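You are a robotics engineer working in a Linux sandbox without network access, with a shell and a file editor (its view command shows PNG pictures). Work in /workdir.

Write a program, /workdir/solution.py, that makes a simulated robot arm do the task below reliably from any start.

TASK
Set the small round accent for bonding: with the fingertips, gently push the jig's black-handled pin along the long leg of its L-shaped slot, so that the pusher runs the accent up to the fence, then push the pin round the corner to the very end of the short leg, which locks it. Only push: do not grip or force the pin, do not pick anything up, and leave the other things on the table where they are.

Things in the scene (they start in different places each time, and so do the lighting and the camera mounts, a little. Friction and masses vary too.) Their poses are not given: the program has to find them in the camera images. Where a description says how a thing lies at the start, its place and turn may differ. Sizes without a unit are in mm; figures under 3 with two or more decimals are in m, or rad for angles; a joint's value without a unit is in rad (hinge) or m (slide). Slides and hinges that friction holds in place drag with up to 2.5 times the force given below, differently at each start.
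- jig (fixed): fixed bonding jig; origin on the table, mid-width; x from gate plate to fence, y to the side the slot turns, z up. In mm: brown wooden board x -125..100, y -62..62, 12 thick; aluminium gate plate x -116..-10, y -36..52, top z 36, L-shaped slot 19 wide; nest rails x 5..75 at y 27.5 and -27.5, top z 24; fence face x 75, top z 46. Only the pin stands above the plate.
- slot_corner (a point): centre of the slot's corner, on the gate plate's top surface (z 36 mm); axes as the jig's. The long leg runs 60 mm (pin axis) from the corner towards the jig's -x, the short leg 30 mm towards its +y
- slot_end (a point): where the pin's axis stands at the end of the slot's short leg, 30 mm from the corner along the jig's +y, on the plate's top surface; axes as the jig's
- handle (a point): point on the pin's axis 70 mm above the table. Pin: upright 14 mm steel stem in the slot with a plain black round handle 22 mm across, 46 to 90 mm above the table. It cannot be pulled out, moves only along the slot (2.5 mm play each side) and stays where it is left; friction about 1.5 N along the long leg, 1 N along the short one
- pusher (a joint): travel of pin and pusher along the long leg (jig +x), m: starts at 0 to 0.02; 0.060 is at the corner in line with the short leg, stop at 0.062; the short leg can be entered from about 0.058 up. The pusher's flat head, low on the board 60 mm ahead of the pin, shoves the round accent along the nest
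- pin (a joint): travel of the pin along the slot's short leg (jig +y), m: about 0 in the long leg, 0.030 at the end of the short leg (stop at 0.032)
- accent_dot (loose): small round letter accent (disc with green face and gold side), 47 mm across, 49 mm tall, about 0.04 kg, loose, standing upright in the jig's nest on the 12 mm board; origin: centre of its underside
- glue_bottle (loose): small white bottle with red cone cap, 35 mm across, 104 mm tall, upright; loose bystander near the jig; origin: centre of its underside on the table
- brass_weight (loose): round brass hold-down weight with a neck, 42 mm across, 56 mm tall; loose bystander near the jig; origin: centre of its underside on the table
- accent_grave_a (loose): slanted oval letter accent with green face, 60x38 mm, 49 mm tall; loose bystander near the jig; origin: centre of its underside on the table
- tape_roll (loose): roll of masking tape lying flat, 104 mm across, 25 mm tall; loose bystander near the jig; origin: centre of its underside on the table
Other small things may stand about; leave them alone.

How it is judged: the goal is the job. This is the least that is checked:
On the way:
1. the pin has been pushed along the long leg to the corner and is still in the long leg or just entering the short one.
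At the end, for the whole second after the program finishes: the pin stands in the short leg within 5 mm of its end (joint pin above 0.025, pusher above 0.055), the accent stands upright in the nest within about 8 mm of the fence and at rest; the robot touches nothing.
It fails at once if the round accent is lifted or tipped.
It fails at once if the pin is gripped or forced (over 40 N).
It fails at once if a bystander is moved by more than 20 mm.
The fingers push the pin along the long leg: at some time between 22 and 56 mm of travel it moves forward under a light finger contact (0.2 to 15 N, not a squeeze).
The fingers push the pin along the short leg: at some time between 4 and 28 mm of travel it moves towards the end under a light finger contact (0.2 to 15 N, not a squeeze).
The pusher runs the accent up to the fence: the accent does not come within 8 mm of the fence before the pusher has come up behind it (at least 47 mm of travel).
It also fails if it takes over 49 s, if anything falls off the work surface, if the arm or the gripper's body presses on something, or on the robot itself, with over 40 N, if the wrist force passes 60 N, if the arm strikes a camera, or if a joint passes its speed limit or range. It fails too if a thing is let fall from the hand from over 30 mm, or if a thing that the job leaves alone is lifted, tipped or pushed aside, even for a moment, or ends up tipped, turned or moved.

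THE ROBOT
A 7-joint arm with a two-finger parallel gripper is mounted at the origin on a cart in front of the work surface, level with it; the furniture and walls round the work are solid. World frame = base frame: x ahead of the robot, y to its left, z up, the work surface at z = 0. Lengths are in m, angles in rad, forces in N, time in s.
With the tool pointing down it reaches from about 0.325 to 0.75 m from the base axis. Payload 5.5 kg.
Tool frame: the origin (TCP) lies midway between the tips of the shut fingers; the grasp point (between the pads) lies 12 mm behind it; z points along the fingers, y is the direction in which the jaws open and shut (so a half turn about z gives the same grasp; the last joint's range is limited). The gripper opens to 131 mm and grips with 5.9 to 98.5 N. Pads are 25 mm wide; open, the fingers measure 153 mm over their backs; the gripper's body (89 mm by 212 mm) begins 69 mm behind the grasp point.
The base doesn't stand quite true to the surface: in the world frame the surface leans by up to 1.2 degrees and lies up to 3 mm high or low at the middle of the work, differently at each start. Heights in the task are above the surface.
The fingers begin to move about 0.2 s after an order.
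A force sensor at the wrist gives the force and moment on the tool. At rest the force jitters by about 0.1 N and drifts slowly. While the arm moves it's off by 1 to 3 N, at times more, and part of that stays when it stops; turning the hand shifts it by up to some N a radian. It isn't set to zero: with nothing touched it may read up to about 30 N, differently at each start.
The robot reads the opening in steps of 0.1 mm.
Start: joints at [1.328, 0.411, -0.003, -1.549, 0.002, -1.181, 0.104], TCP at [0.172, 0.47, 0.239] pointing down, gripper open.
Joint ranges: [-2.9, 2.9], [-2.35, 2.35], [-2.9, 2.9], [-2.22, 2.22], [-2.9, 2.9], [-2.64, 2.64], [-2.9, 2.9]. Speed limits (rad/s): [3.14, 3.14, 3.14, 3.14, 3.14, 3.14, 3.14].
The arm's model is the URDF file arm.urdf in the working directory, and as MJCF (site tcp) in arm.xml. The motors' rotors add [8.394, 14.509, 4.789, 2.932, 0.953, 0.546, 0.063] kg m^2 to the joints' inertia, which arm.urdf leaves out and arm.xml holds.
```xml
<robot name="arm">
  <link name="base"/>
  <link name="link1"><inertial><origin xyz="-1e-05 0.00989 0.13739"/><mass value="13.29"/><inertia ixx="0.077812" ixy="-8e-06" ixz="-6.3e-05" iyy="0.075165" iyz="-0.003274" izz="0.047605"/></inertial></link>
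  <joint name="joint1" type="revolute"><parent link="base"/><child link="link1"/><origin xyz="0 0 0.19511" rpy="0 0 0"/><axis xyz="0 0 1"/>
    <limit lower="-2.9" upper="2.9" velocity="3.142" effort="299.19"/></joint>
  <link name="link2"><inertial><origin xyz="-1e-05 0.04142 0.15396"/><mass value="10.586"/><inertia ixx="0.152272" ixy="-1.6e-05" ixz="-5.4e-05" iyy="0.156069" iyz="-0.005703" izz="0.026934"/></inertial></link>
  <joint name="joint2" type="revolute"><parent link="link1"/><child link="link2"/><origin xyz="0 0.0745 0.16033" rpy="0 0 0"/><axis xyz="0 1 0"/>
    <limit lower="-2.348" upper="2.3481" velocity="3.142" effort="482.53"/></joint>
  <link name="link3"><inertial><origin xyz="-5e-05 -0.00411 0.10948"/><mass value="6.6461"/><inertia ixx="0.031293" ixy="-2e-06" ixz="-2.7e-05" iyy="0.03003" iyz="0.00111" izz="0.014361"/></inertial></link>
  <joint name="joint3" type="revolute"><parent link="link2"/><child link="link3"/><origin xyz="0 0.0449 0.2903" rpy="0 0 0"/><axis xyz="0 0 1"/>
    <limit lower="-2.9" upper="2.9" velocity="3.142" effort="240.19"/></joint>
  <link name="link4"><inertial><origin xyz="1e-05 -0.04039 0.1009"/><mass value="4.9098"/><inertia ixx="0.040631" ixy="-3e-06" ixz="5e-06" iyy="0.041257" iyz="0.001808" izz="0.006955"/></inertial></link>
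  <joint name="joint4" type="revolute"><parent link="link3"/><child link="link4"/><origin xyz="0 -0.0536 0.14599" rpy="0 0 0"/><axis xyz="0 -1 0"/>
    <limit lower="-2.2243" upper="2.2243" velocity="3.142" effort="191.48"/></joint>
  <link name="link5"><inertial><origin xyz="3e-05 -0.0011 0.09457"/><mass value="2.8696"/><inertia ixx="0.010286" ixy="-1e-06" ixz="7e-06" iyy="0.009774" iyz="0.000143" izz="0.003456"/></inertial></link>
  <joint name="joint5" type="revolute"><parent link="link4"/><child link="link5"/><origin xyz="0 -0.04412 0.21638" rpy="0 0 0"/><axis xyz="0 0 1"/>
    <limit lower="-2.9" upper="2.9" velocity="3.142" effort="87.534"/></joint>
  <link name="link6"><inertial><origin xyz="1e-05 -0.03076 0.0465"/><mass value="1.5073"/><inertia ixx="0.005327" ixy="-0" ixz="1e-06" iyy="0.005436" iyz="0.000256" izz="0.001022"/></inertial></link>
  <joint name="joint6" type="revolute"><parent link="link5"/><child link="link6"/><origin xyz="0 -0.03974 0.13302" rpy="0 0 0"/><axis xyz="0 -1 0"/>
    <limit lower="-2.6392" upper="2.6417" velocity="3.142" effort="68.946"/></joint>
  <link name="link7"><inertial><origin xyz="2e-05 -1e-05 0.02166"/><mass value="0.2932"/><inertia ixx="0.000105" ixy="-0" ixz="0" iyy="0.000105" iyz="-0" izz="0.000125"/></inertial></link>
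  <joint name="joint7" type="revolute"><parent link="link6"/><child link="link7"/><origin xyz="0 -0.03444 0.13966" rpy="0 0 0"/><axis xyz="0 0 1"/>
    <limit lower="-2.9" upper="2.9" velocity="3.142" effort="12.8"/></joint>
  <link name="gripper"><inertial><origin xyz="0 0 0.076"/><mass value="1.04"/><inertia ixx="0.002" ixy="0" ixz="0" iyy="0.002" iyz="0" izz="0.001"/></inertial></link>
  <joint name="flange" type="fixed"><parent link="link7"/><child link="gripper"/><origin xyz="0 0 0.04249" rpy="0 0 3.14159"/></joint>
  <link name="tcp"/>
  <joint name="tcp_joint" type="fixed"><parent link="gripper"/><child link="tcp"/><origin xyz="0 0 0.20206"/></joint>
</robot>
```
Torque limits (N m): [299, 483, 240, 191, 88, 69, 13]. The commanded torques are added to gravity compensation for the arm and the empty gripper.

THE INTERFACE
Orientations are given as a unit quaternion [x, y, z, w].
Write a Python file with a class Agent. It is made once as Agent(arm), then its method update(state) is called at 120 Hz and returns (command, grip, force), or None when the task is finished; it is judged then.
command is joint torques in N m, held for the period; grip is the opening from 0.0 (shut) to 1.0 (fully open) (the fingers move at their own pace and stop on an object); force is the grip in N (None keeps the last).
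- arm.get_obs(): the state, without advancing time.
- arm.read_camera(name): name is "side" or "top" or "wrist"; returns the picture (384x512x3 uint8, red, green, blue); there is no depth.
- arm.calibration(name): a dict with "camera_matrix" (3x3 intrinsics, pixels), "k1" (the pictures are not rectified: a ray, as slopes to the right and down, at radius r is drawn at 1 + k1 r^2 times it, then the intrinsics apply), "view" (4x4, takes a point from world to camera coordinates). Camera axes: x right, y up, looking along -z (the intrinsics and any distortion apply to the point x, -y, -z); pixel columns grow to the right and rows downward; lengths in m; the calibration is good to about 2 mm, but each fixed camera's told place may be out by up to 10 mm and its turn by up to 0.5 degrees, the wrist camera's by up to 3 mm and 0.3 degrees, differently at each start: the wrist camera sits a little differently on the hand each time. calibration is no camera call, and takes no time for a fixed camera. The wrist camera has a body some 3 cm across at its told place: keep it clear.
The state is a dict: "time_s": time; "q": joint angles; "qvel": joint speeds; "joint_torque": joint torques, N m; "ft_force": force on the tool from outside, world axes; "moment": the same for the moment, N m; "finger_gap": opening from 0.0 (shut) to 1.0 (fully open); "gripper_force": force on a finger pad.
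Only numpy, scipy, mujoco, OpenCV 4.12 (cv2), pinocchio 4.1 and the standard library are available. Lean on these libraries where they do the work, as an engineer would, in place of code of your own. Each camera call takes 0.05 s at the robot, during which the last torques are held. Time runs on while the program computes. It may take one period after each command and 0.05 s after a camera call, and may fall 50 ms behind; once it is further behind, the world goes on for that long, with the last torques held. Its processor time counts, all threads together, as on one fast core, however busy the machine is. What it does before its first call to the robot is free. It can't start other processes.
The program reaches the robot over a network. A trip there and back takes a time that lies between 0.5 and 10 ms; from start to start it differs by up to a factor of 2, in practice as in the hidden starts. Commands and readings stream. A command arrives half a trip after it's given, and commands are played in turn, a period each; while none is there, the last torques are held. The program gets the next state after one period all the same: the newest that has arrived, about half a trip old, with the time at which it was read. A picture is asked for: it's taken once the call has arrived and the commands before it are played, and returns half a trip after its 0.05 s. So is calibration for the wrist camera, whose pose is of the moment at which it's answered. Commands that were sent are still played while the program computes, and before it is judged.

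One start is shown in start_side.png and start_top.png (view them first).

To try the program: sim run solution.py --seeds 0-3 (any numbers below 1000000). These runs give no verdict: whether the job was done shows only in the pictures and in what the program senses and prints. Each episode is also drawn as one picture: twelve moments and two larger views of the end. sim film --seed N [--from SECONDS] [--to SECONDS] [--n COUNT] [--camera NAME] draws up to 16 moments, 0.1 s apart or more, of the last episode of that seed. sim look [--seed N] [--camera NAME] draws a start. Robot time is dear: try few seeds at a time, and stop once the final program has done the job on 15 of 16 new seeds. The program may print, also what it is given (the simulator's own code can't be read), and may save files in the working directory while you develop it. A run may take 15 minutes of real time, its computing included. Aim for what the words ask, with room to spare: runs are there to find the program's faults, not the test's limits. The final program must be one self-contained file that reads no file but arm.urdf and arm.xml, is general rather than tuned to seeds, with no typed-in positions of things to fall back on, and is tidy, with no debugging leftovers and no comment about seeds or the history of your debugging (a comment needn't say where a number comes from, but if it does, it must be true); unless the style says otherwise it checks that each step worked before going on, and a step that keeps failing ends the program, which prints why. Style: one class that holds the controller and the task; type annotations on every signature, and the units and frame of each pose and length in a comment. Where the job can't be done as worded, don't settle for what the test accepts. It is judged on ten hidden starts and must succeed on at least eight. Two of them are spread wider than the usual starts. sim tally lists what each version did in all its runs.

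View /workdir/start_side.png

View /workdir/start_top.png

```bash
cd /workdir; ls -la; cat arm.xml; sim --help; sim run --help; sim look --help; nproc; python -V
```

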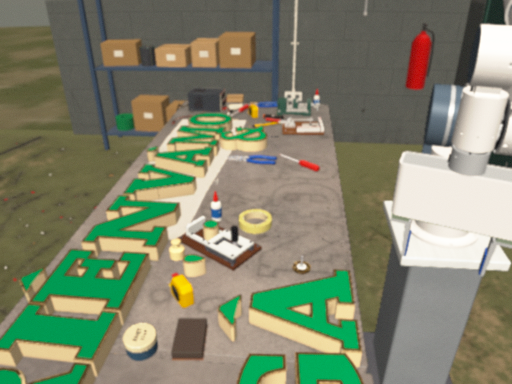

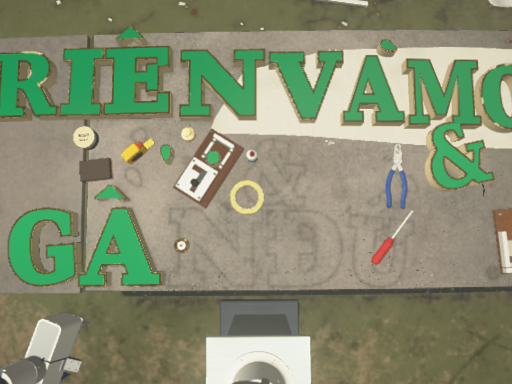

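```text
total 564
drwxr-xr-x  3 agent agent   4096 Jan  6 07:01 .
drwxr-xr-x 23 root  root    4096 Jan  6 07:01 ..
-rw-r--r--  1 agent agent   3505 Jan  1  1970 arm.urdf
-rw-r--r--  1 agent agent   2440 Jan  1  1970 arm.xml
drwxr-xr-x  2 agent agent   4096 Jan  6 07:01 pics
-rw-r--r--  1 agent agent 297570 Jan  1  1970 start_side.png
-rw-r--r--  1 agent agent 254669 Jan  1  1970 start_top.png
<mujoco model="arm">
  <compiler angle="radian" eulerseq="XYZ"/>
  <worldbody>
    <body name="link1" pos="0 0 0.19511" euler="0 0 0">
      <joint name="joint1" axis="0 0 1" range="-2.9 2.9" armature="8.39"/>
      <inertial pos="-1e-05 0.00989 0.13739" mass="13.29" fullinertia="0.077812 0.075165 0.047605 -8e-06 -6.3e-05 -0.003274"/>
      <body name="link2" pos="0 0.0745 0.16033" euler="0 0 0">
        <joint name="joint2" axis="0 1 0" range="-2.348 2.3481" armature="14.5"/>
        <inertial pos="-1e-05 0.04142 0.15396" mass="10.586" fullinertia="0.152272 0.156069 0.026934 -1.6e-05 -5.4e-05 -0.005703"/>
        <body name="link3" pos="0 0.0449 0.2903" euler="0 0 0">
          <joint name="joint3" axis="0 0 1" range="-2.9 2.9" armature="4.79"/>
          <inertial pos="-5e-05 -0.00411 0.10948" mass="6.6461" fullinertia="0.031293 0.03003 0.014361 -2e-06 -2.7e-05 0.00111"/>
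          <body name="link4" pos="0 -0.0536 0.14599" euler="0 0 0">
            <joint name="joint4" axis="0 -1 0" range="-2.2243 2.2243" armature="2.93"/>
            <inertial pos="1e-05 -0.04039 0.1009" mass="4.9098" fullinertia="0.040631 0.041257 0.006955 -3e-06 5e-06 0.001808"/>
            <body name="link5" pos="0 -0.04412 0.21638" euler="0 0 0">
              <joint name="joint5" axis="0 0 1" range="-2.9 2.9" armature="0.953"/>
              <inertial pos="3e-05 -0.0011 0.09457" mass="2.8696" fullinertia="0.010286 0.009774 0.003456 -1e-06 7e-06 0.000143"/>
              <body name="link6" pos="0 -0.03974 0.13302" euler="0 0 0">
                <joint name="joint6" axis="0 -1 0" range="-2.6392 2.6417" armature="0.546"/>
                <inertial pos="1e-05 -0.03076 0.0465" mass="1.5073" fullinertia="0.005327 0.005436 0.001022 -0 1e-06 0.000256"/>
                <body name="link7" pos="0 -0.03444 0.13966" euler="0 0 0">
                  <joint name="joint7" axis="0 0 1" range="-2.9 2.9" armature="0.0627"/>
                  <inertial pos="2e-05 -1e-05 0.02166" mass="0.2932" fullinertia="0.000105 0.000105 0.000125 -0 0 -0"/>
                  <body name="gripper" pos="0 0 0.04249" euler="0 0 3.14159">
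                    <inertial pos="0 0 0.076" mass="1.04" diaginertia="0.002 0.002 0.001"/>
                    <site name="tcp" pos="0 0 0.20206"/>
                  </body>
                </body>
              </body>
            </body>
          </body>
        </body>
      </body>
    </body>
  </worldbody>
</mujoco>usage: sim [-h] {run,look,film,tally} ...

positional arguments:
  {run,look,film,tally}

options:
  -h, --help            show this help message and exit
usage: sim run [-h] [--seeds SEEDS] [--film] program

positional arguments:
  program

options:
  -h, --help     show this help message and exit
  --seeds SEEDS
  --film
usage: sim look [-h] [--seed SEED] [--camera CAMERA]

options:
  -h, --help       show this help message and exit
  --seed SEED
  --camera CAMERA
4
Python 3.13.15
```

```bash
cd /workdir; for s in 0 1 2 3 4 5; do sim look --seed $s --camera top; done; sim look --seed 0 --camera wrist; sim look --seed 0; ls pics; sim film --help
```

```text
picture: /workdir/pics/look_1.png
picture: /workdir/pics/look_2.png
picture: /workdir/pics/look_3.png
picture: /workdir/pics/look_4.png
picture: /workdir/pics/look_5.png
picture: /workdir/pics/look_6.png
picture: /workdir/pics/look_7.png
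picture: /workdir/pics/look_8.png
look_1.png
look_2.png
look_3.png
look_4.png
look_5.png
look_6.png
look_7.png
look_8.png
usage: sim film [-h] [--seed SEED] [--from START] [--to STOP] [--n N]
                [--camera CAMERA]

options:
  -h, --help       show this help message and exit
  --seed SEED
  --from START
  --to STOP
  --n N
  --camera CAMERA
```

```bash
cd /workdir; python -c "
import cv2,numpy as np
ims=[cv2.imread(f'pics/look_{i}.png') for i in range(1,9)]
print([i.shape for i in ims])
cv2.imwrite('/tmp/m.png',np.vstack([np.hstack(ims[:3]),np.hstack(ims[3:6])]))
"
```

View /tmp/m.png

View /workdir/pics/look_7.png

View /workdir/pics/look_8.png

```text
[(384, 512, 3), (384, 512, 3), (384, 512, 3), (384, 512, 3), (384, 512, 3), (384, 512, 3), (384, 512, 3), (384, 512, 3)]
```

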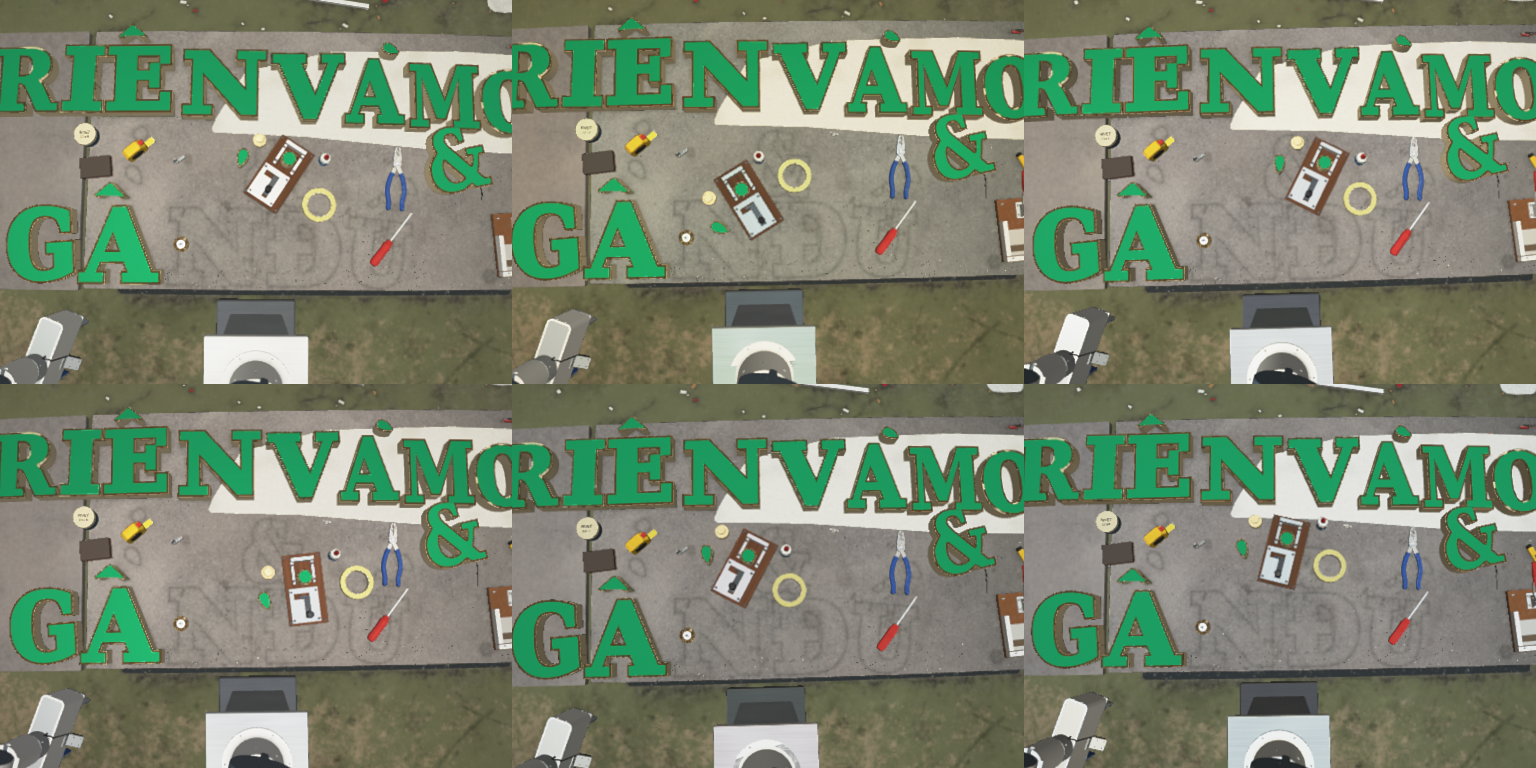

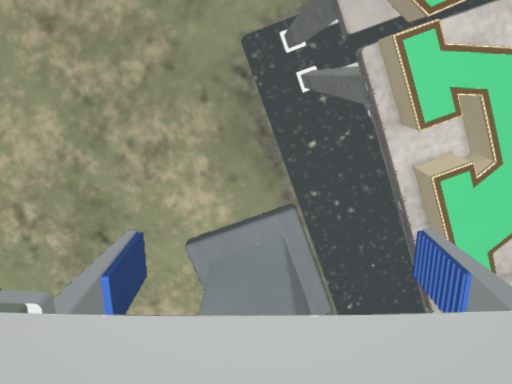

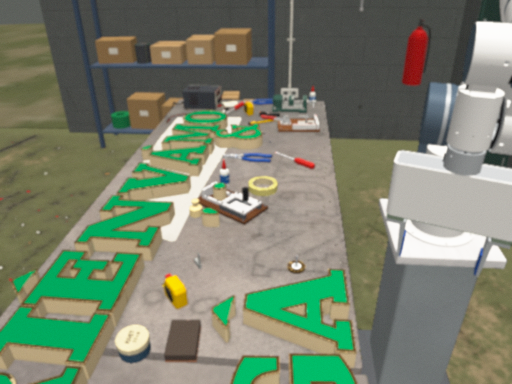

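```bash
cd /workdir; mkdir -p dev; cat > dev/p0.py <<'E'
import numpy as np, pickle
np.set_printoptions(precision=4,suppress=True)
class Agent:
    def __init__(s,arm): s.arm=arm
    def update(s,st):
        print(st)
        d={'st':st}
        for n in ['top','side','wrist']:
            c=s.arm.calibration(n); print(n,c, np.linalg.inv(np.array(c['view']))); d[n]=(c,s.arm.read_camera(n))
        pickle.dump(d,open('dev/p0.pkl','wb'))
        return None
E
sim run dev/p0.py --seeds 0; python -c "
import pickle,mujoco,numpy as np
np.set_printoptions(precision=4,suppress=True)
d=pickle.load(open('dev/p0.pkl','rb'))
m=mujoco.MjModel.from_xml_path('arm.xml');D=mujoco.MjData(m);D.qpos[:]=d['st']['q'];mujoco.mj_forward(m,D)
T=np.eye(4);T[:3,:3]=D.site_xmat[0].reshape(3,3);T[:3,3]=D.site_xpos[0];print(T)
print(np.linalg.inv(T)@np.linalg.inv(np.array(d['wrist'][0]['view'])))
"
```

```text
seed 0: ran (1.45 s)
  peaks (forces smoothed over 0.04 s; joint_speed as a share of its limit): {'wrist_N': 0.69, 'joint_speed': 0.02}
  printed:
    {'time_s': 0.0, 'q': array([ 1.3276,  0.4178, -0.0021, -1.5553,  0.0027, -1.181 ,  0.1039]), 'qvel': array([-0.0034, -0.0014, -0.0028, -0.0001,  0.0016,  0.0052,  0.0005]), 'joint_torque': array([ -0.0138, -55.5836,  -5.2033,  20.5118,  -1.886 ,  -0.0974,
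             0.0424]), 'ft_force': array([  6.5642,  12.586 , -21.0796]), 'moment': array([ 0.3141, -0.3948, -0.1415]), 'gripper_force': 0.0, 'finger_gap': 1.000091533180778}
    top {'camera_matrix': array([[439.4895,   0.    , 256.069 ],
           [  0.    , 439.4895, 191.0117],
           [  0.    ,   0.    ,   1.    ]]), 'k1': -0.056382127610178204, 'view': array([[-0.0002, -1.    , -0.0096,  0.0021],
           [ 0.9946, -0.0012,  0.1039, -0.5993],
           [-0.1039, -0.0095,  0.9945, -1.3282],
           [ 0.    ,  0.    ,  0.    ,  1.    ]])} [[-0.0002  0.9946 -0.1039  0.4581]
     [-1.     -0.0012 -0.0095 -0.0112]
     [-0.0096  0.1039  0.9945  1.3833]
     [ 0.      0.      0.      1.    ]]
    side {'camera_matrix': array([[421.6348,   0.    , 251.6542],
           [  0.    , 421.6348, 191.6605],
           [  0.    ,   0.    ,   1.    ]]), 'k1': -0.04880152093434304, 'view': array([[-0.9946, -0.1038, -0.0096,  0.5684],
           [ 0.0444, -0.5051,  0.8619, -0.0987],
           [-0.0943,  0.8568,  0.507 , -1.2893],
           [ 0.    ,  0.    ,  0.    ,  1.    ]])} [[-0.9946  0.0444 -0.0943  0.448 ]
     [-0.1038 -0.5051  0.8568  1.1138]
     [-0.0096  0.8619  0.507   0.7442]
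     [ 0.      0.      0.      1.    ]]
    wrist {'camera_matrix': array([[404.2556,   0.    , 258.3747],
           [  0.    , 404.2556, 191.0764],
           [  0.    ,   0.    ,   1.    ]]), 'k1': -0.07534672396325372, 'view': array([[ 0.9391, -0.3435,  0.0004,  0.0088],
           [ 0.3309,  0.9043, -0.2699, -0.4427],
           [ 0.0923,  0.2536,  0.9629, -0.5549],
           [ 0.    ,  0.    ,  0.    ,  1.    ]])} [[ 0.9391  0.3309  0.0923  0.1895]
     [-0.3435  0.9043  0.2536  0.5441]
     [ 0.0004 -0.2699  0.9629  0.4148]
     [ 0.      0.      0.      1.    ]]
1 run
[[ 0.3429  0.9393 -0.0046  0.1698]
 [ 0.9393 -0.343  -0.0117  0.4661]
 [-0.0126 -0.0003 -0.9999  0.2332]
 [ 0.      0.      0.      1.    ]]
[[-0.0006  0.9662  0.2577  0.0777]
 [ 1.      0.0008 -0.0006 -0.0083]
 [-0.0007  0.2577 -0.9662 -0.1826]
 [ 0.      0.      0.      1.    ]]
```

```bash
cd /workdir; cat > dev/top.py <<'E'
import pickle,cv2,numpy as np
d=pickle.load(open('dev/p0.pkl','rb'));c,im=d['top']
def project(c,P):
    p=P@c['view'][:3,:3].T+c['view'][:3,3]
    s=np.stack([p[...,0],-p[...,1]],-1)/-p[...,2:]
    s=s*(1+c['k1']*(s**2).sum(-1,keepdims=True))
    K=c['camera_matrix'];return s@K[:2,:2].T+K[:2,2]
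X,Y=np.meshgrid(np.arange(.8,.3,-.0007),np.arange(.25,-.35,-.0007),indexing='ij')
uv=project(c,np.stack([X,Y,X*0+.025],-1)).astype('f4')
cv2.imwrite('/tmp/m.png',cv2.remap(im,uv[...,0],uv[...,1],cv2.INTER_CUBIC)[...,::-1])
E
python dev/top.py
```

View /tmp/m.png

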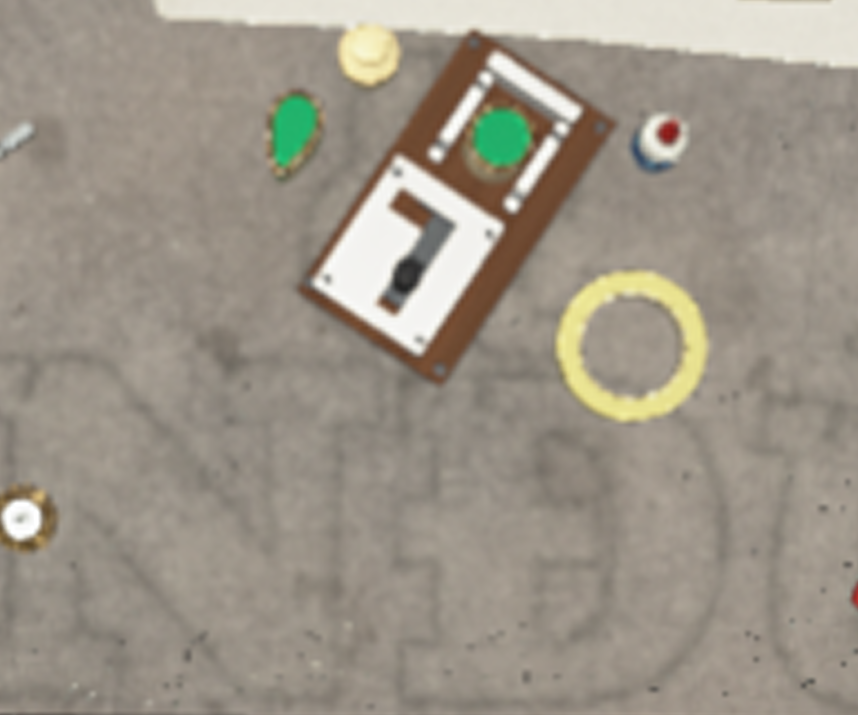

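```bash
cd /workdir; cat > dev/p1.py <<'E'
import numpy as np, pickle, cv2, mujoco, time
from scipy.spatial.transform import Rotation as Rot
np.set_printoptions(precision=4,suppress=True,linewidth=150)
cv2.setNumThreads(1)
DT=1/120
def project(c,P):
    p=P@c['view'][:3,:3].T+c['view'][:3,3]
    s=np.stack([p[...,0],-p[...,1]],-1)/-p[...,2:]
    s=s*(1+c['k1']*(s**2).sum(-1,keepdims=True))
    K=c['camera_matrix'];return s@K[:2,:2].T+K[:2,2]
def coarse(c,im):
    res=.004
    X,Y=np.meshgrid(np.arange(.2,.9,res),np.arange(-.5,.5,res),indexing='ij')
    uv=project(c,np.stack([X,Y,X*0+.025],-1)).astype('f4')
    g=cv2.remap(im,uv[...,0],uv[...,1],cv2.INTER_LINEAR).astype('f4')
    best=[]
    u,v=np.meshgrid(np.arange(-36,37)*res,np.arange(-36,37)*res,indexing='ij')
    for yaw in np.radians(np.arange(-180,180,5)):
        x=(u*np.cos(yaw)+v*np.sin(yaw))*1e3;y=(-u*np.sin(yaw)+v*np.cos(yaw))*1e3
        t=np.zeros(u.shape+(3,),'f4')+(140,135,125)
        for x0,x1,y0,y1,col in [(-125,100,-62,62,(100,60,40)),(-116,-10,-36,52,(235,)*3),(5,75,23,32,(235,)*3),(5,75,-32,-23,(235,)*3),(75,85,-35,35,(235,)*3),(-105,-25,-9.5,9.5,(70,)*3),(-44,-25,0,40,(100,60,40))]:
            t[(x>x0)&(x<x1)&(y>y0)&(y<y1)]=col
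        r=cv2.matchTemplate(g,t.astype('f4'),cv2.TM_CCOEFF_NORMED)
        i,j=np.unravel_index(r.argmax(),r.shape)
        best.append((r[i,j],X[i+36,j+36],Y[i+36,j+36],yaw))
    return max(best)
class Agent:
    def __init__(s,arm):
        s.arm=arm;s.m=mujoco.MjModel.from_xml_path('arm.xml');s.d=mujoco.MjData(s.m);s.k=mujoco.MjData(s.m)
        s.g=None;s.grip=1.;s.I=np.zeros(7);s.log=[];s.pics=[]
    def fk(s,q):
        s.k.qpos[:]=q;mujoco.mj_kinematics(s.m,s.k);mujoco.mj_comPos(s.m,s.k)
        return s.k.site_xpos[0].copy(),s.k.site_xmat[0].reshape(3,3).copy()
    def ik(s,p,R,q,n=3):
        q=q.copy();J=np.zeros((6,7))
        for _ in range(n):
            p0,R0=s.fk(q);mujoco.mj_jacSite(s.m,s.k,J[:3],J[3:],0)
            e=np.r_[p-p0,Rot.from_matrix(R@R0.T).as_rotvec()]
            JJ=J.copy();JJ[:,2]=0
            q+=JJ.T@np.linalg.solve(JJ@JJ.T+1e-6*np.eye(6),e)
        return q
    def down(s,yaw): return Rot.from_euler('ZX',[yaw,np.pi]).as_matrix()
    def movej(s,q1,T):
        q0=s.q.copy();n=int(T/DT)
        for i in range(1,n+1):
            u=i/n
            s.q=q0+(q1-q0)*(10*u**3-15*u**4+6*u**5);s.v=(q1-q0)*30*u*u*(1-u)**2/T;s.a=(q1-q0)*(60*u-180*u*u+120*u**3)/T**2
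            yield
    def wait(s,T):
        for _ in range(int(T/DT)): yield
    def snap(s):
        yield from s.wait(.5)
        q=s.st['q'];im=s.arm.read_camera('wrist');c=s.arm.calibration('wrist')
        s.pics.append((q,c,im));print(s.st['time_s'],s.q-q,s.st['ft_force'])
        yield
    def task(s):
        c=s.arm.calibration('top');im=s.arm.read_camera('top');t=time.process_time()
        sc,x,y,yaw=coarse(c,im);print(sc,x,y,yaw,time.process_time()-t)
        s.top=(c,im,(x,y,yaw))
        yield
        s.q=s.st['q'].copy();s.grip=0.
        Rj=Rot.from_euler('z',yaw).as_matrix();o=np.array([x,y,0])
        q=s.q.copy();q[0]=np.arctan2(y,x)
        for p,dy,T in [((-.07,0,.2),0,2.5),((-.08,0,.13),0,1.2),((-.06,0,.13),np.pi/2,2),((-.06,0,.13),-np.pi/2,3),((-.08,0,.13),0,2)]:
            q=s.ik(o+Rj@p,s.down(yaw+dy/2),q,20);q=s.ik(o+Rj@p,s.down(yaw+dy),q,20);print(q)
            q0=s.q.copy()
            yield from s.movej(q,T)
            yield from s.snap()
            q=s.ik(o+Rj@p,s.down(yaw),q,20)
        s.side=(s.arm.calibration('side'),s.arm.read_camera('side'))
        pickle.dump((s.top,s.pics,s.log,s.side),open(f'dev/p1_{x:.3f}.pkl','wb'))
    def update(s,st):
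        s.st=st
        if s.g is None: s.q=st['q'].copy();s.v=np.zeros(7);s.a=np.zeros(7);s.g=s.task()
        try: next(s.g)
        except StopIteration: return None
        e=s.q-st['q'];s.d.qpos[:]=st['q'];s.d.qvel[:]=s.v;mujoco.mj_forward(s.m,s.d)
        M=np.zeros((7,7));mujoco.mj_fullM(s.m,M,s.d.qM) if hasattr(s.d,'qM') else mujoco.mj_fullM(s.m,s.d,M)
        s.I+=e*DT
        tau=M@(s.a+400*e+32*(s.v-st['qvel'])+1500*s.I)
        s.log.append(np.r_[st['time_s'],s.q,st['q'],st['qvel'],tau,st['ft_force']])
        return tau,s.grip,20.
E
python - <<'E'
import sys,pickle;sys.path.insert(0,'dev')
import p1,mujoco,numpy as np
d=pickle.load(open('dev/p0.pkl','rb'));print(p1.coarse(*d['top']),mujoco.__version__,mujoco.mj_fullM.__doc__)
class A:
    def calibration(s,n):return d[n][0]
    def read_camera(s,n):return d[n][1]
a=p1.Agent(A());
for i in range(5):print(a.update(d['st']))
E
```

```text
(np.float32(0.6113545), np.float64(0.6680000000000004), np.float64(-0.07999999999999963), np.float64(-0.6108652381980153)) 3.10.0 mj_fullM(m: mujoco._structs.MjModel, d: mujoco._structs.MjData, dst: typing.Annotated[numpy.typing.NDArray[numpy.float64], "[m, n]", "flags.writeable", "flags.c_contiguous"]) -> None

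Convert sparse inertia matrix into full (i.e. dense) matrix.

0.6113545 0.6680000000000004 -0.07999999999999963 -0.6108652381980153 0.4082575780000002
Traceback (most recent call last):
  File "<stdin>", line 8, in <module>
  File "/workdir/dev/p1.py", line 78, in update
    M=np.zeros((7,7));mujoco.mj_fullM(s.m,M,s.d.qM) if hasattr(s.d,'qM') else mujoco.mj_fullM(s.m,s.d,M)
                      ~~~~~~~~~~~~~~~^^^^^^^^^^^^^^
TypeError: mj_fullM(): incompatible function arguments. The following argument types are supported:
    1. (m: mujoco._structs.MjModel, d: mujoco._structs.MjData, dst: typing.Annotated[numpy.typing.NDArray[numpy.float64], "[m, n]", "flags.writeable", "flags.c_contiguous"]) -> None

Invoked with: <mujoco._structs.MjModel object at 0x7f7612bf20b0>, array([[0., 0., 0., 0., 0., 0., 0.],
       [0., 0., 0., 0., 0., 0., 0.],
       [0., 0., 0., 0., 0., 0., 0.],
       [0., 0., 0., 0., 0., 0., 0.],
       [0., 0., 0., 0., 0., 0., 0.],
       [0., 0., 0., 0., 0., 0., 0.],
       [0., 0., 0., 0., 0., 0., 0.]]), array([10.6808, 18.657 , -0.5004,  5.8043,  0.4932,  1.1792,  3.8456,  0.0561, -0.7759,  0.0289,  1.0466, -0.0833,  0.1567,  0.0848,  0.1709,
        0.6337, -0.0109,  0.139 ,  0.0606,  0.0157,  0.0198,  0.0638, -0.    ,  0.0004, -0.    , -0.001 ,  0.    , -0.0011])
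```

```bash
cd /workdir; sed -i "s/mujoco.mj_fullM(s.m,M,s.d.qM) if hasattr(s.d,'qM') else //" dev/p1.py; sim run dev/p1.py --seeds 0-1; ls dev pics
```

```text
seed 0: ran (15.12 s, 0.22 s of it while the program computed)
  peaks (forces smoothed over 0.04 s; joint_speed as a share of its limit): {'wrist_N': 1.02, 'joint_speed': 0.63}
  printed:
    0.6113545 0.6680000000000004 -0.07999999999999963 -0.6108652381980153 0.491470634
    [ 0.0219  0.6898 -0.0021 -1.195   0.0014 -1.2568  0.6307]
    3.275 [ 0.0005 -0.     -0.0007 -0.0003  0.0004  0.0003 -0.0013] [  8.1731   9.65   -21.399 ]
    [ 0.0317  0.7368 -0.0021 -1.3242  0.0016 -1.0806  0.6403]
    5.0333 [-0.     -0.0001 -0.0001  0.0003  0.0009 -0.0004 -0.0005] [  7.9369   9.503  -21.3008]
    [ 0.0123  0.7732 -0.0021 -1.2527  0.0016 -1.1156 -0.9499]
    7.5917 [-0.0001 -0.0001  0.0008 -0.0001  0.0009  0.      0.0066] [  6.9202  12.8108 -21.2588]
    [ 0.0123  0.7732 -0.0021 -1.2527  0.0016 -1.1156  2.1917]
    11.1583 [-0.     -0.0001 -0.0002 -0.0001 -0.0007  0.0001 -0.005 ] [  4.8099   8.7152 -21.0906]
    [ 0.0317  0.7368 -0.0021 -1.3242  0.0016 -1.0806  0.6403]
    13.7167 [ 0.      0.0001 -0.0001  0.     -0.0007 -0.      0.0064] [  8.0948   9.4861 -21.0693]
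seed 1: ran (15.15 s, 0.24 s of it while the program computed)
  peaks (forces smoothed over 0.04 s; joint_speed as a share of its limit): {'wrist_N': 0.78, 'joint_speed': 0.63}
  printed:
    0.7038024 0.5480000000000003 0.056000000000000494 0.5235987755982988 0.47595955199999995
    [ 0.1524  0.4239 -0.0021 -1.6517  0.001  -1.066  -0.3736]
    3.3 [ 0.0002 -0.0002  0.0001  0.0001  0.0002 -0.0001  0.0013] [  0.6461 -12.119   -5.3423]
    [ 0.1447  0.4987 -0.0021 -1.7699  0.0013 -0.873  -0.3815]
    5.0583 [ 0.0002 -0.0001 -0.0001  0.0003  0.0007 -0.0005  0.0006] [  0.9892 -12.335   -5.1595]
    [ 0.1597  0.5308 -0.0021 -1.7123  0.0013 -0.8985 -1.9373]
    7.625 [ 0.      0.     -0.0002 -0.      0.0007  0.      0.0065] [  2.9103 -10.7388  -5.4521]
    [ 0.1597  0.5308 -0.0021 -1.7123  0.0013 -0.8985  1.2043]
    11.1833 [-0.0002 -0.0003 -0.0002 -0.      0.0007  0.     -0.005 ] [ -0.2054 -10.439   -5.4571]
    [ 0.1447  0.4987 -0.0021 -1.7699  0.0013 -0.873  -0.3815]
    13.7417 [ 0.0001  0.0001 -0.0001  0.     -0.0008 -0.      0.0066] [  1.3577 -12.2237  -5.1175]
seed 0 drawn, picture: /workdir/pics/film_3_0.png
seed 1 drawn, picture: /workdir/pics/film_3_1.png
2 run
dev:
p0.pkl
p0.py
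p1.py
p1_0.548.pkl
p1_0.668.pkl
top.py

pics:
film_3_0.png
film_3_1.png
look_1.png
look_2.png
look_3.png
look_4.png
look_5.png
look_6.png
look_7.png
look_8.png
```

```bash
cd /workdir; python -c "
import pickle,cv2,numpy as np
np.set_printoptions(precision=4,suppress=True,linewidth=150)
rows=[]
for f in ['0.668','0.548']:
    top,pics,log,side=pickle.load(open(f'dev/p1_{f}.pkl','rb'))
    rows.append(np.hstack([p[2] for p in pics[:4]]))
    L=np.array(log);print(np.abs(L[:,1:8]-L[:,8:15]).max(0))
    for r in L[::40]:print(r[0].round(2),(r[1:8]-r[8:15])*1e3,r[22:29].round(1),r[29:].round(1)) if f=='0.668' else 0
cv2.imwrite('/tmp/m.png',np.vstack(rows)[...,::-1])
cv2.imwrite('/tmp/m2.png',cv2.resize(pics[1][2],None,fx=2.5,fy=2.5,interpolation=cv2.INTER_CUBIC)[...,::-1])
"
```

View /tmp/m.png

View /tmp/m2.png

View /workdir/pics/film_3_0.png

```text
[0.0031 0.0043 0.0009 0.0091 0.0014 0.0147 0.0412]
0.0 [0. 0. 0. 0. 0. 0. 0.] [ 1.2  0.8  0.7 -0.  -0.  -0.1 -0. ] [  6.6  12.6 -21.1]
0.6 [-1.4389  3.0834 -0.2293  4.8504 -0.1445 -1.4029 10.1273] [-23.   33.7  -2.3  10.6  -0.5  -0.4   0.6] [  5.   12.4 -21.2]
0.93 [-0.37    0.619  -0.4924  1.4856 -0.3002 -6.1597 10.4201] [-27.9  31.5  -5.    9.6  -0.9  -2.4   0.8] [  5.8  12.6 -22.9]
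1.27 [-0.3015  0.1083 -0.6225  0.288  -0.5213 -1.2145  2.2691] [-23.7  33.3  -5.8   9.5  -1.1  -2.4   0.8] [  6.5  13.4 -21.4]
1.6 [ 0.0775  0.0805 -0.5832  0.1669 -0.7522 -0.211   0.6883] [-15.8  30.1  -7.6   8.4  -1.5  -2.5   0.8] [  8.8  13.5 -20.6]
1.93 [ 0.2774  0.0613 -0.4464  0.0406 -0.9642  0.2332 -0.5373] [-4.  28.  -7.2  8.3 -1.8 -2.3  0.8] [ 10.7  10.2 -20.5]
2.27 [ 0.4198 -0.0703 -0.3467 -0.0436 -1.1286  0.4653 -1.3959] [ 0.9 22.9 -7.9  8.4 -2.4 -2.1  0.7] [  8.1   9.7 -20.4]
2.6 [ 0.3259 -0.003  -0.485  -0.1406 -1.2656  0.3307 -1.5515] [-3.  24.3 -9.8  8.3 -3.1 -2.1  0.7] [  8.    8.8 -21.4]
2.93 [ 0.5155 -0.0108 -0.6952 -0.2558 -1.3512  0.2601 -1.2998] [-10.2  30.1 -12.4   8.1  -4.2  -2.1   0.6] [  8.2   9.6 -21.4]
3.27 [ 0.4867 -0.0147 -0.7101 -0.2518  0.3831  0.2591 -1.297 ] [ -9.3  27.8 -14.9   7.5  -3.7  -2.    0.6] [  8.3   9.6 -21.2]
3.65 [ 1.7195 -0.3616  0.0606 -8.9412  0.6864 14.6676 -0.077 ] [  7.6  33.7 -10.5 -12.6  -2.7   3.2   0.6] [  7.6   9.6 -20.9]
3.98 [ 1.2266  0.0259 -0.0877 -1.7782  0.7407  3.3863  4.3345] [ 11.   29.2 -10.9  -8.8  -2.3   2.2   0.8] [  7.5   9.7 -20.6]
4.32 [ 0.2376 -0.0035 -0.1678 -0.0311  0.8274  0.1018 -0.7385] [ 11.3  25.2 -12.2  -6.4  -2.    1.9   0.7] [  8.1   9.7 -21.8]
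4.65 [ 0.0538 -0.1044 -0.134   0.3343  0.8668 -0.4218 -0.5368] [ 10.9  24.6 -12.6  -7.5  -1.5   2.2   0.7] [  8.2   9.6 -21.3]
4.98 [-0.0256 -0.077  -0.1357  0.3279  0.8662 -0.4178 -0.5365] [ 10.7  28.1 -12.2  -7.3  -1.    2.    0.6] [  8.    9.7 -21.4]
5.37 [ -0.4737   0.2842  -0.1208   1.888    0.8749  -1.227  -34.065 ] [  5.8  30.1 -13.3  -1.7  -0.9   1.6  -1.1] [  8.1   9.6 -20.8]
5.7 [ -3.032    0.3264   0.8012   5.8285   0.845   -6.5057 -20.1752] [-13.9  31.5 -12.8   8.9  -0.8  -0.7  -1.2] [  8.2   9.9 -20.7]
6.03 [-0.673   0.0386  0.8973  1.1155  0.8682 -6.0402 -6.4757] [-10.1  27.1 -10.6   8.8  -0.3  -2.2  -1.2] [  8.5  11.2 -20.9]
6.37 [-0.1903 -0.1069  0.8763  0.1971  0.8671 -0.7285  0.3593] [-11.8  28.   -8.3   8.6   0.2  -2.1  -1. ] [  7.2  11.6 -21.4]
6.7 [-0.1674 -0.0318  0.8547 -0.0131  0.8717 -0.069   6.18  ] [-10.9  27.6  -5.    8.2   0.9  -2.2  -0.7] [  8.2  12.6 -20.8]
7.03 [-0.2332  0.0117  0.8404 -0.0793  0.8624 -0.0036  6.8051] [-10.6  28.9  -3.1   8.3   1.3  -2.2  -0.6] [  6.9  12.4 -21.3]
7.37 [-0.1995 -0.1212  0.853  -0.0601  0.868   0.0501  6.5702] [-11.1  26.7  -0.5   8.3   1.8  -2.1  -0.4] [  6.7  12.9 -21.3]
7.76 [-0.0666 -0.1196  0.8364 -0.0566  0.8596  0.0487  7.9704] [-11.7  25.8   1.5   8.1   2.4  -2.1  -0.1] [  7.   13.  -21.4]
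8.09 [-0.0411 -0.1222  0.852  -0.0593  0.8705  0.0522 27.3171] [-11.5  26.8   4.2   7.9   2.9  -2.1   1. ] [  7.   13.1 -20.8]
8.43 [-0.0404 -0.1215  0.8537 -0.0617  0.8731  0.0496  9.7556] [-11.5  23.9   7.3   7.6   3.4  -2.    1.2] [  7.5  11.7 -20.6]
8.76 [-0.0436 -0.1218  0.8521 -0.0622  0.8758  0.045   6.5787] [-9.2 24.2  9.5  7.5  3.9 -2.1  1.4] [  9.8  11.7 -21.1]
9.09 [-0.024  -0.1108  0.8677 -0.0678  0.2669  0.0427  3.77  ] [-8.5 21.9 12.3  7.9  3.7 -2.   1.4] [  7.2   8.9 -20.4]
9.43 [-0.0419 -0.1196  0.8595 -0.0633 -0.6942  0.0516 -0.1549] [-7.8 20.9 14.3  7.4  3.6 -1.9  1.3] [  7.3   9.1 -19.8]
9.76 [-0.0364 -0.1236 -0.1721 -0.0587 -0.6848  0.0554 -3.9757] [-9.  19.5 13.   7.8  3.2 -1.9  1.1] [  6.6   8.2 -21. ]
10.09 [-0.0436 -0.1228 -0.1739 -0.0569 -0.6868  0.059  -6.5005] [-9.9 19.8 11.9  7.6  2.8 -2.   0.8] [  5.8   8.6 -20.9]
10.42 [-0.0408 -0.1263 -0.1751 -0.0578 -0.6914  0.0621 -6.5892] [-10.   19.6  11.8   7.7   2.4  -1.9   0.6] [  5.3   8.6 -21. ]
10.76 [-0.0385 -0.1208 -0.175  -0.055  -0.6913  0.0632 -5.0071] [-9.5 17.  11.1  7.6  2.  -1.8  0.6] [  4.9   8.6 -21.2]
11.09 [-0.04   -0.1236 -0.1778 -0.0584 -0.6882  0.0621 -5.0089] [-10.5  15.8  10.4   7.6   1.5  -1.8   0.4] [  5.    8.9 -21.1]
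11.48 [  0.3327  -0.825   -0.1729  -1.429   -0.6877   0.732  -31.0169] [-7.   0.8  9.4  4.1  1.2 -1.6 -1. ] [  5.1   8.6 -22. ]
11.81 [  3.0259  -3.8577  -0.1167  -7.9252  -0.6526   5.7244 -16.9291] [ 14.2 -31.1  11.7  -9.8   1.4   0.4  -1.2] [  5.3   7.6 -21. ]
12.14 [ 0.7305 -0.6796 -0.1317 -1.6713 -0.6866  6.8773 -6.3562] [ 11.7 -29.6  10.9  -8.2   0.9   2.2  -1.2] [  7.4   7.9 -21.7]
12.48 [ 0.1497 -0.0237 -0.1048 -0.1354 -0.694   0.9016  0.0856] [ 10.2 -28.7  10.   -8.2   0.6   2.2  -1. ] [  6.9   9.4 -20.3]
12.81 [ 0.0686  0.0121 -0.0929  0.0521 -0.7006  0.0788  5.7799] [ 11.7 -25.8  10.1  -7.7   0.2   2.2  -0.7] [  8.    9.8 -21.1]
13.14 [ 0.0491  0.0695 -0.0887  0.0429 -0.6965 -0.0195  6.7693] [ 11.  -26.3   8.9  -8.   -0.2   2.2  -0.6] [  8.5   9.4 -21. ]
13.48 [ 0.0452  0.0729 -0.0948  0.0286 -0.7041 -0.0079  6.4208] [ 11.2 -26.    9.4  -8.6  -0.5   2.2  -0.5] [  8.1   9.3 -21.1]
[0.0032 0.0038 0.0004 0.0074 0.0017 0.0104 0.0351]
```

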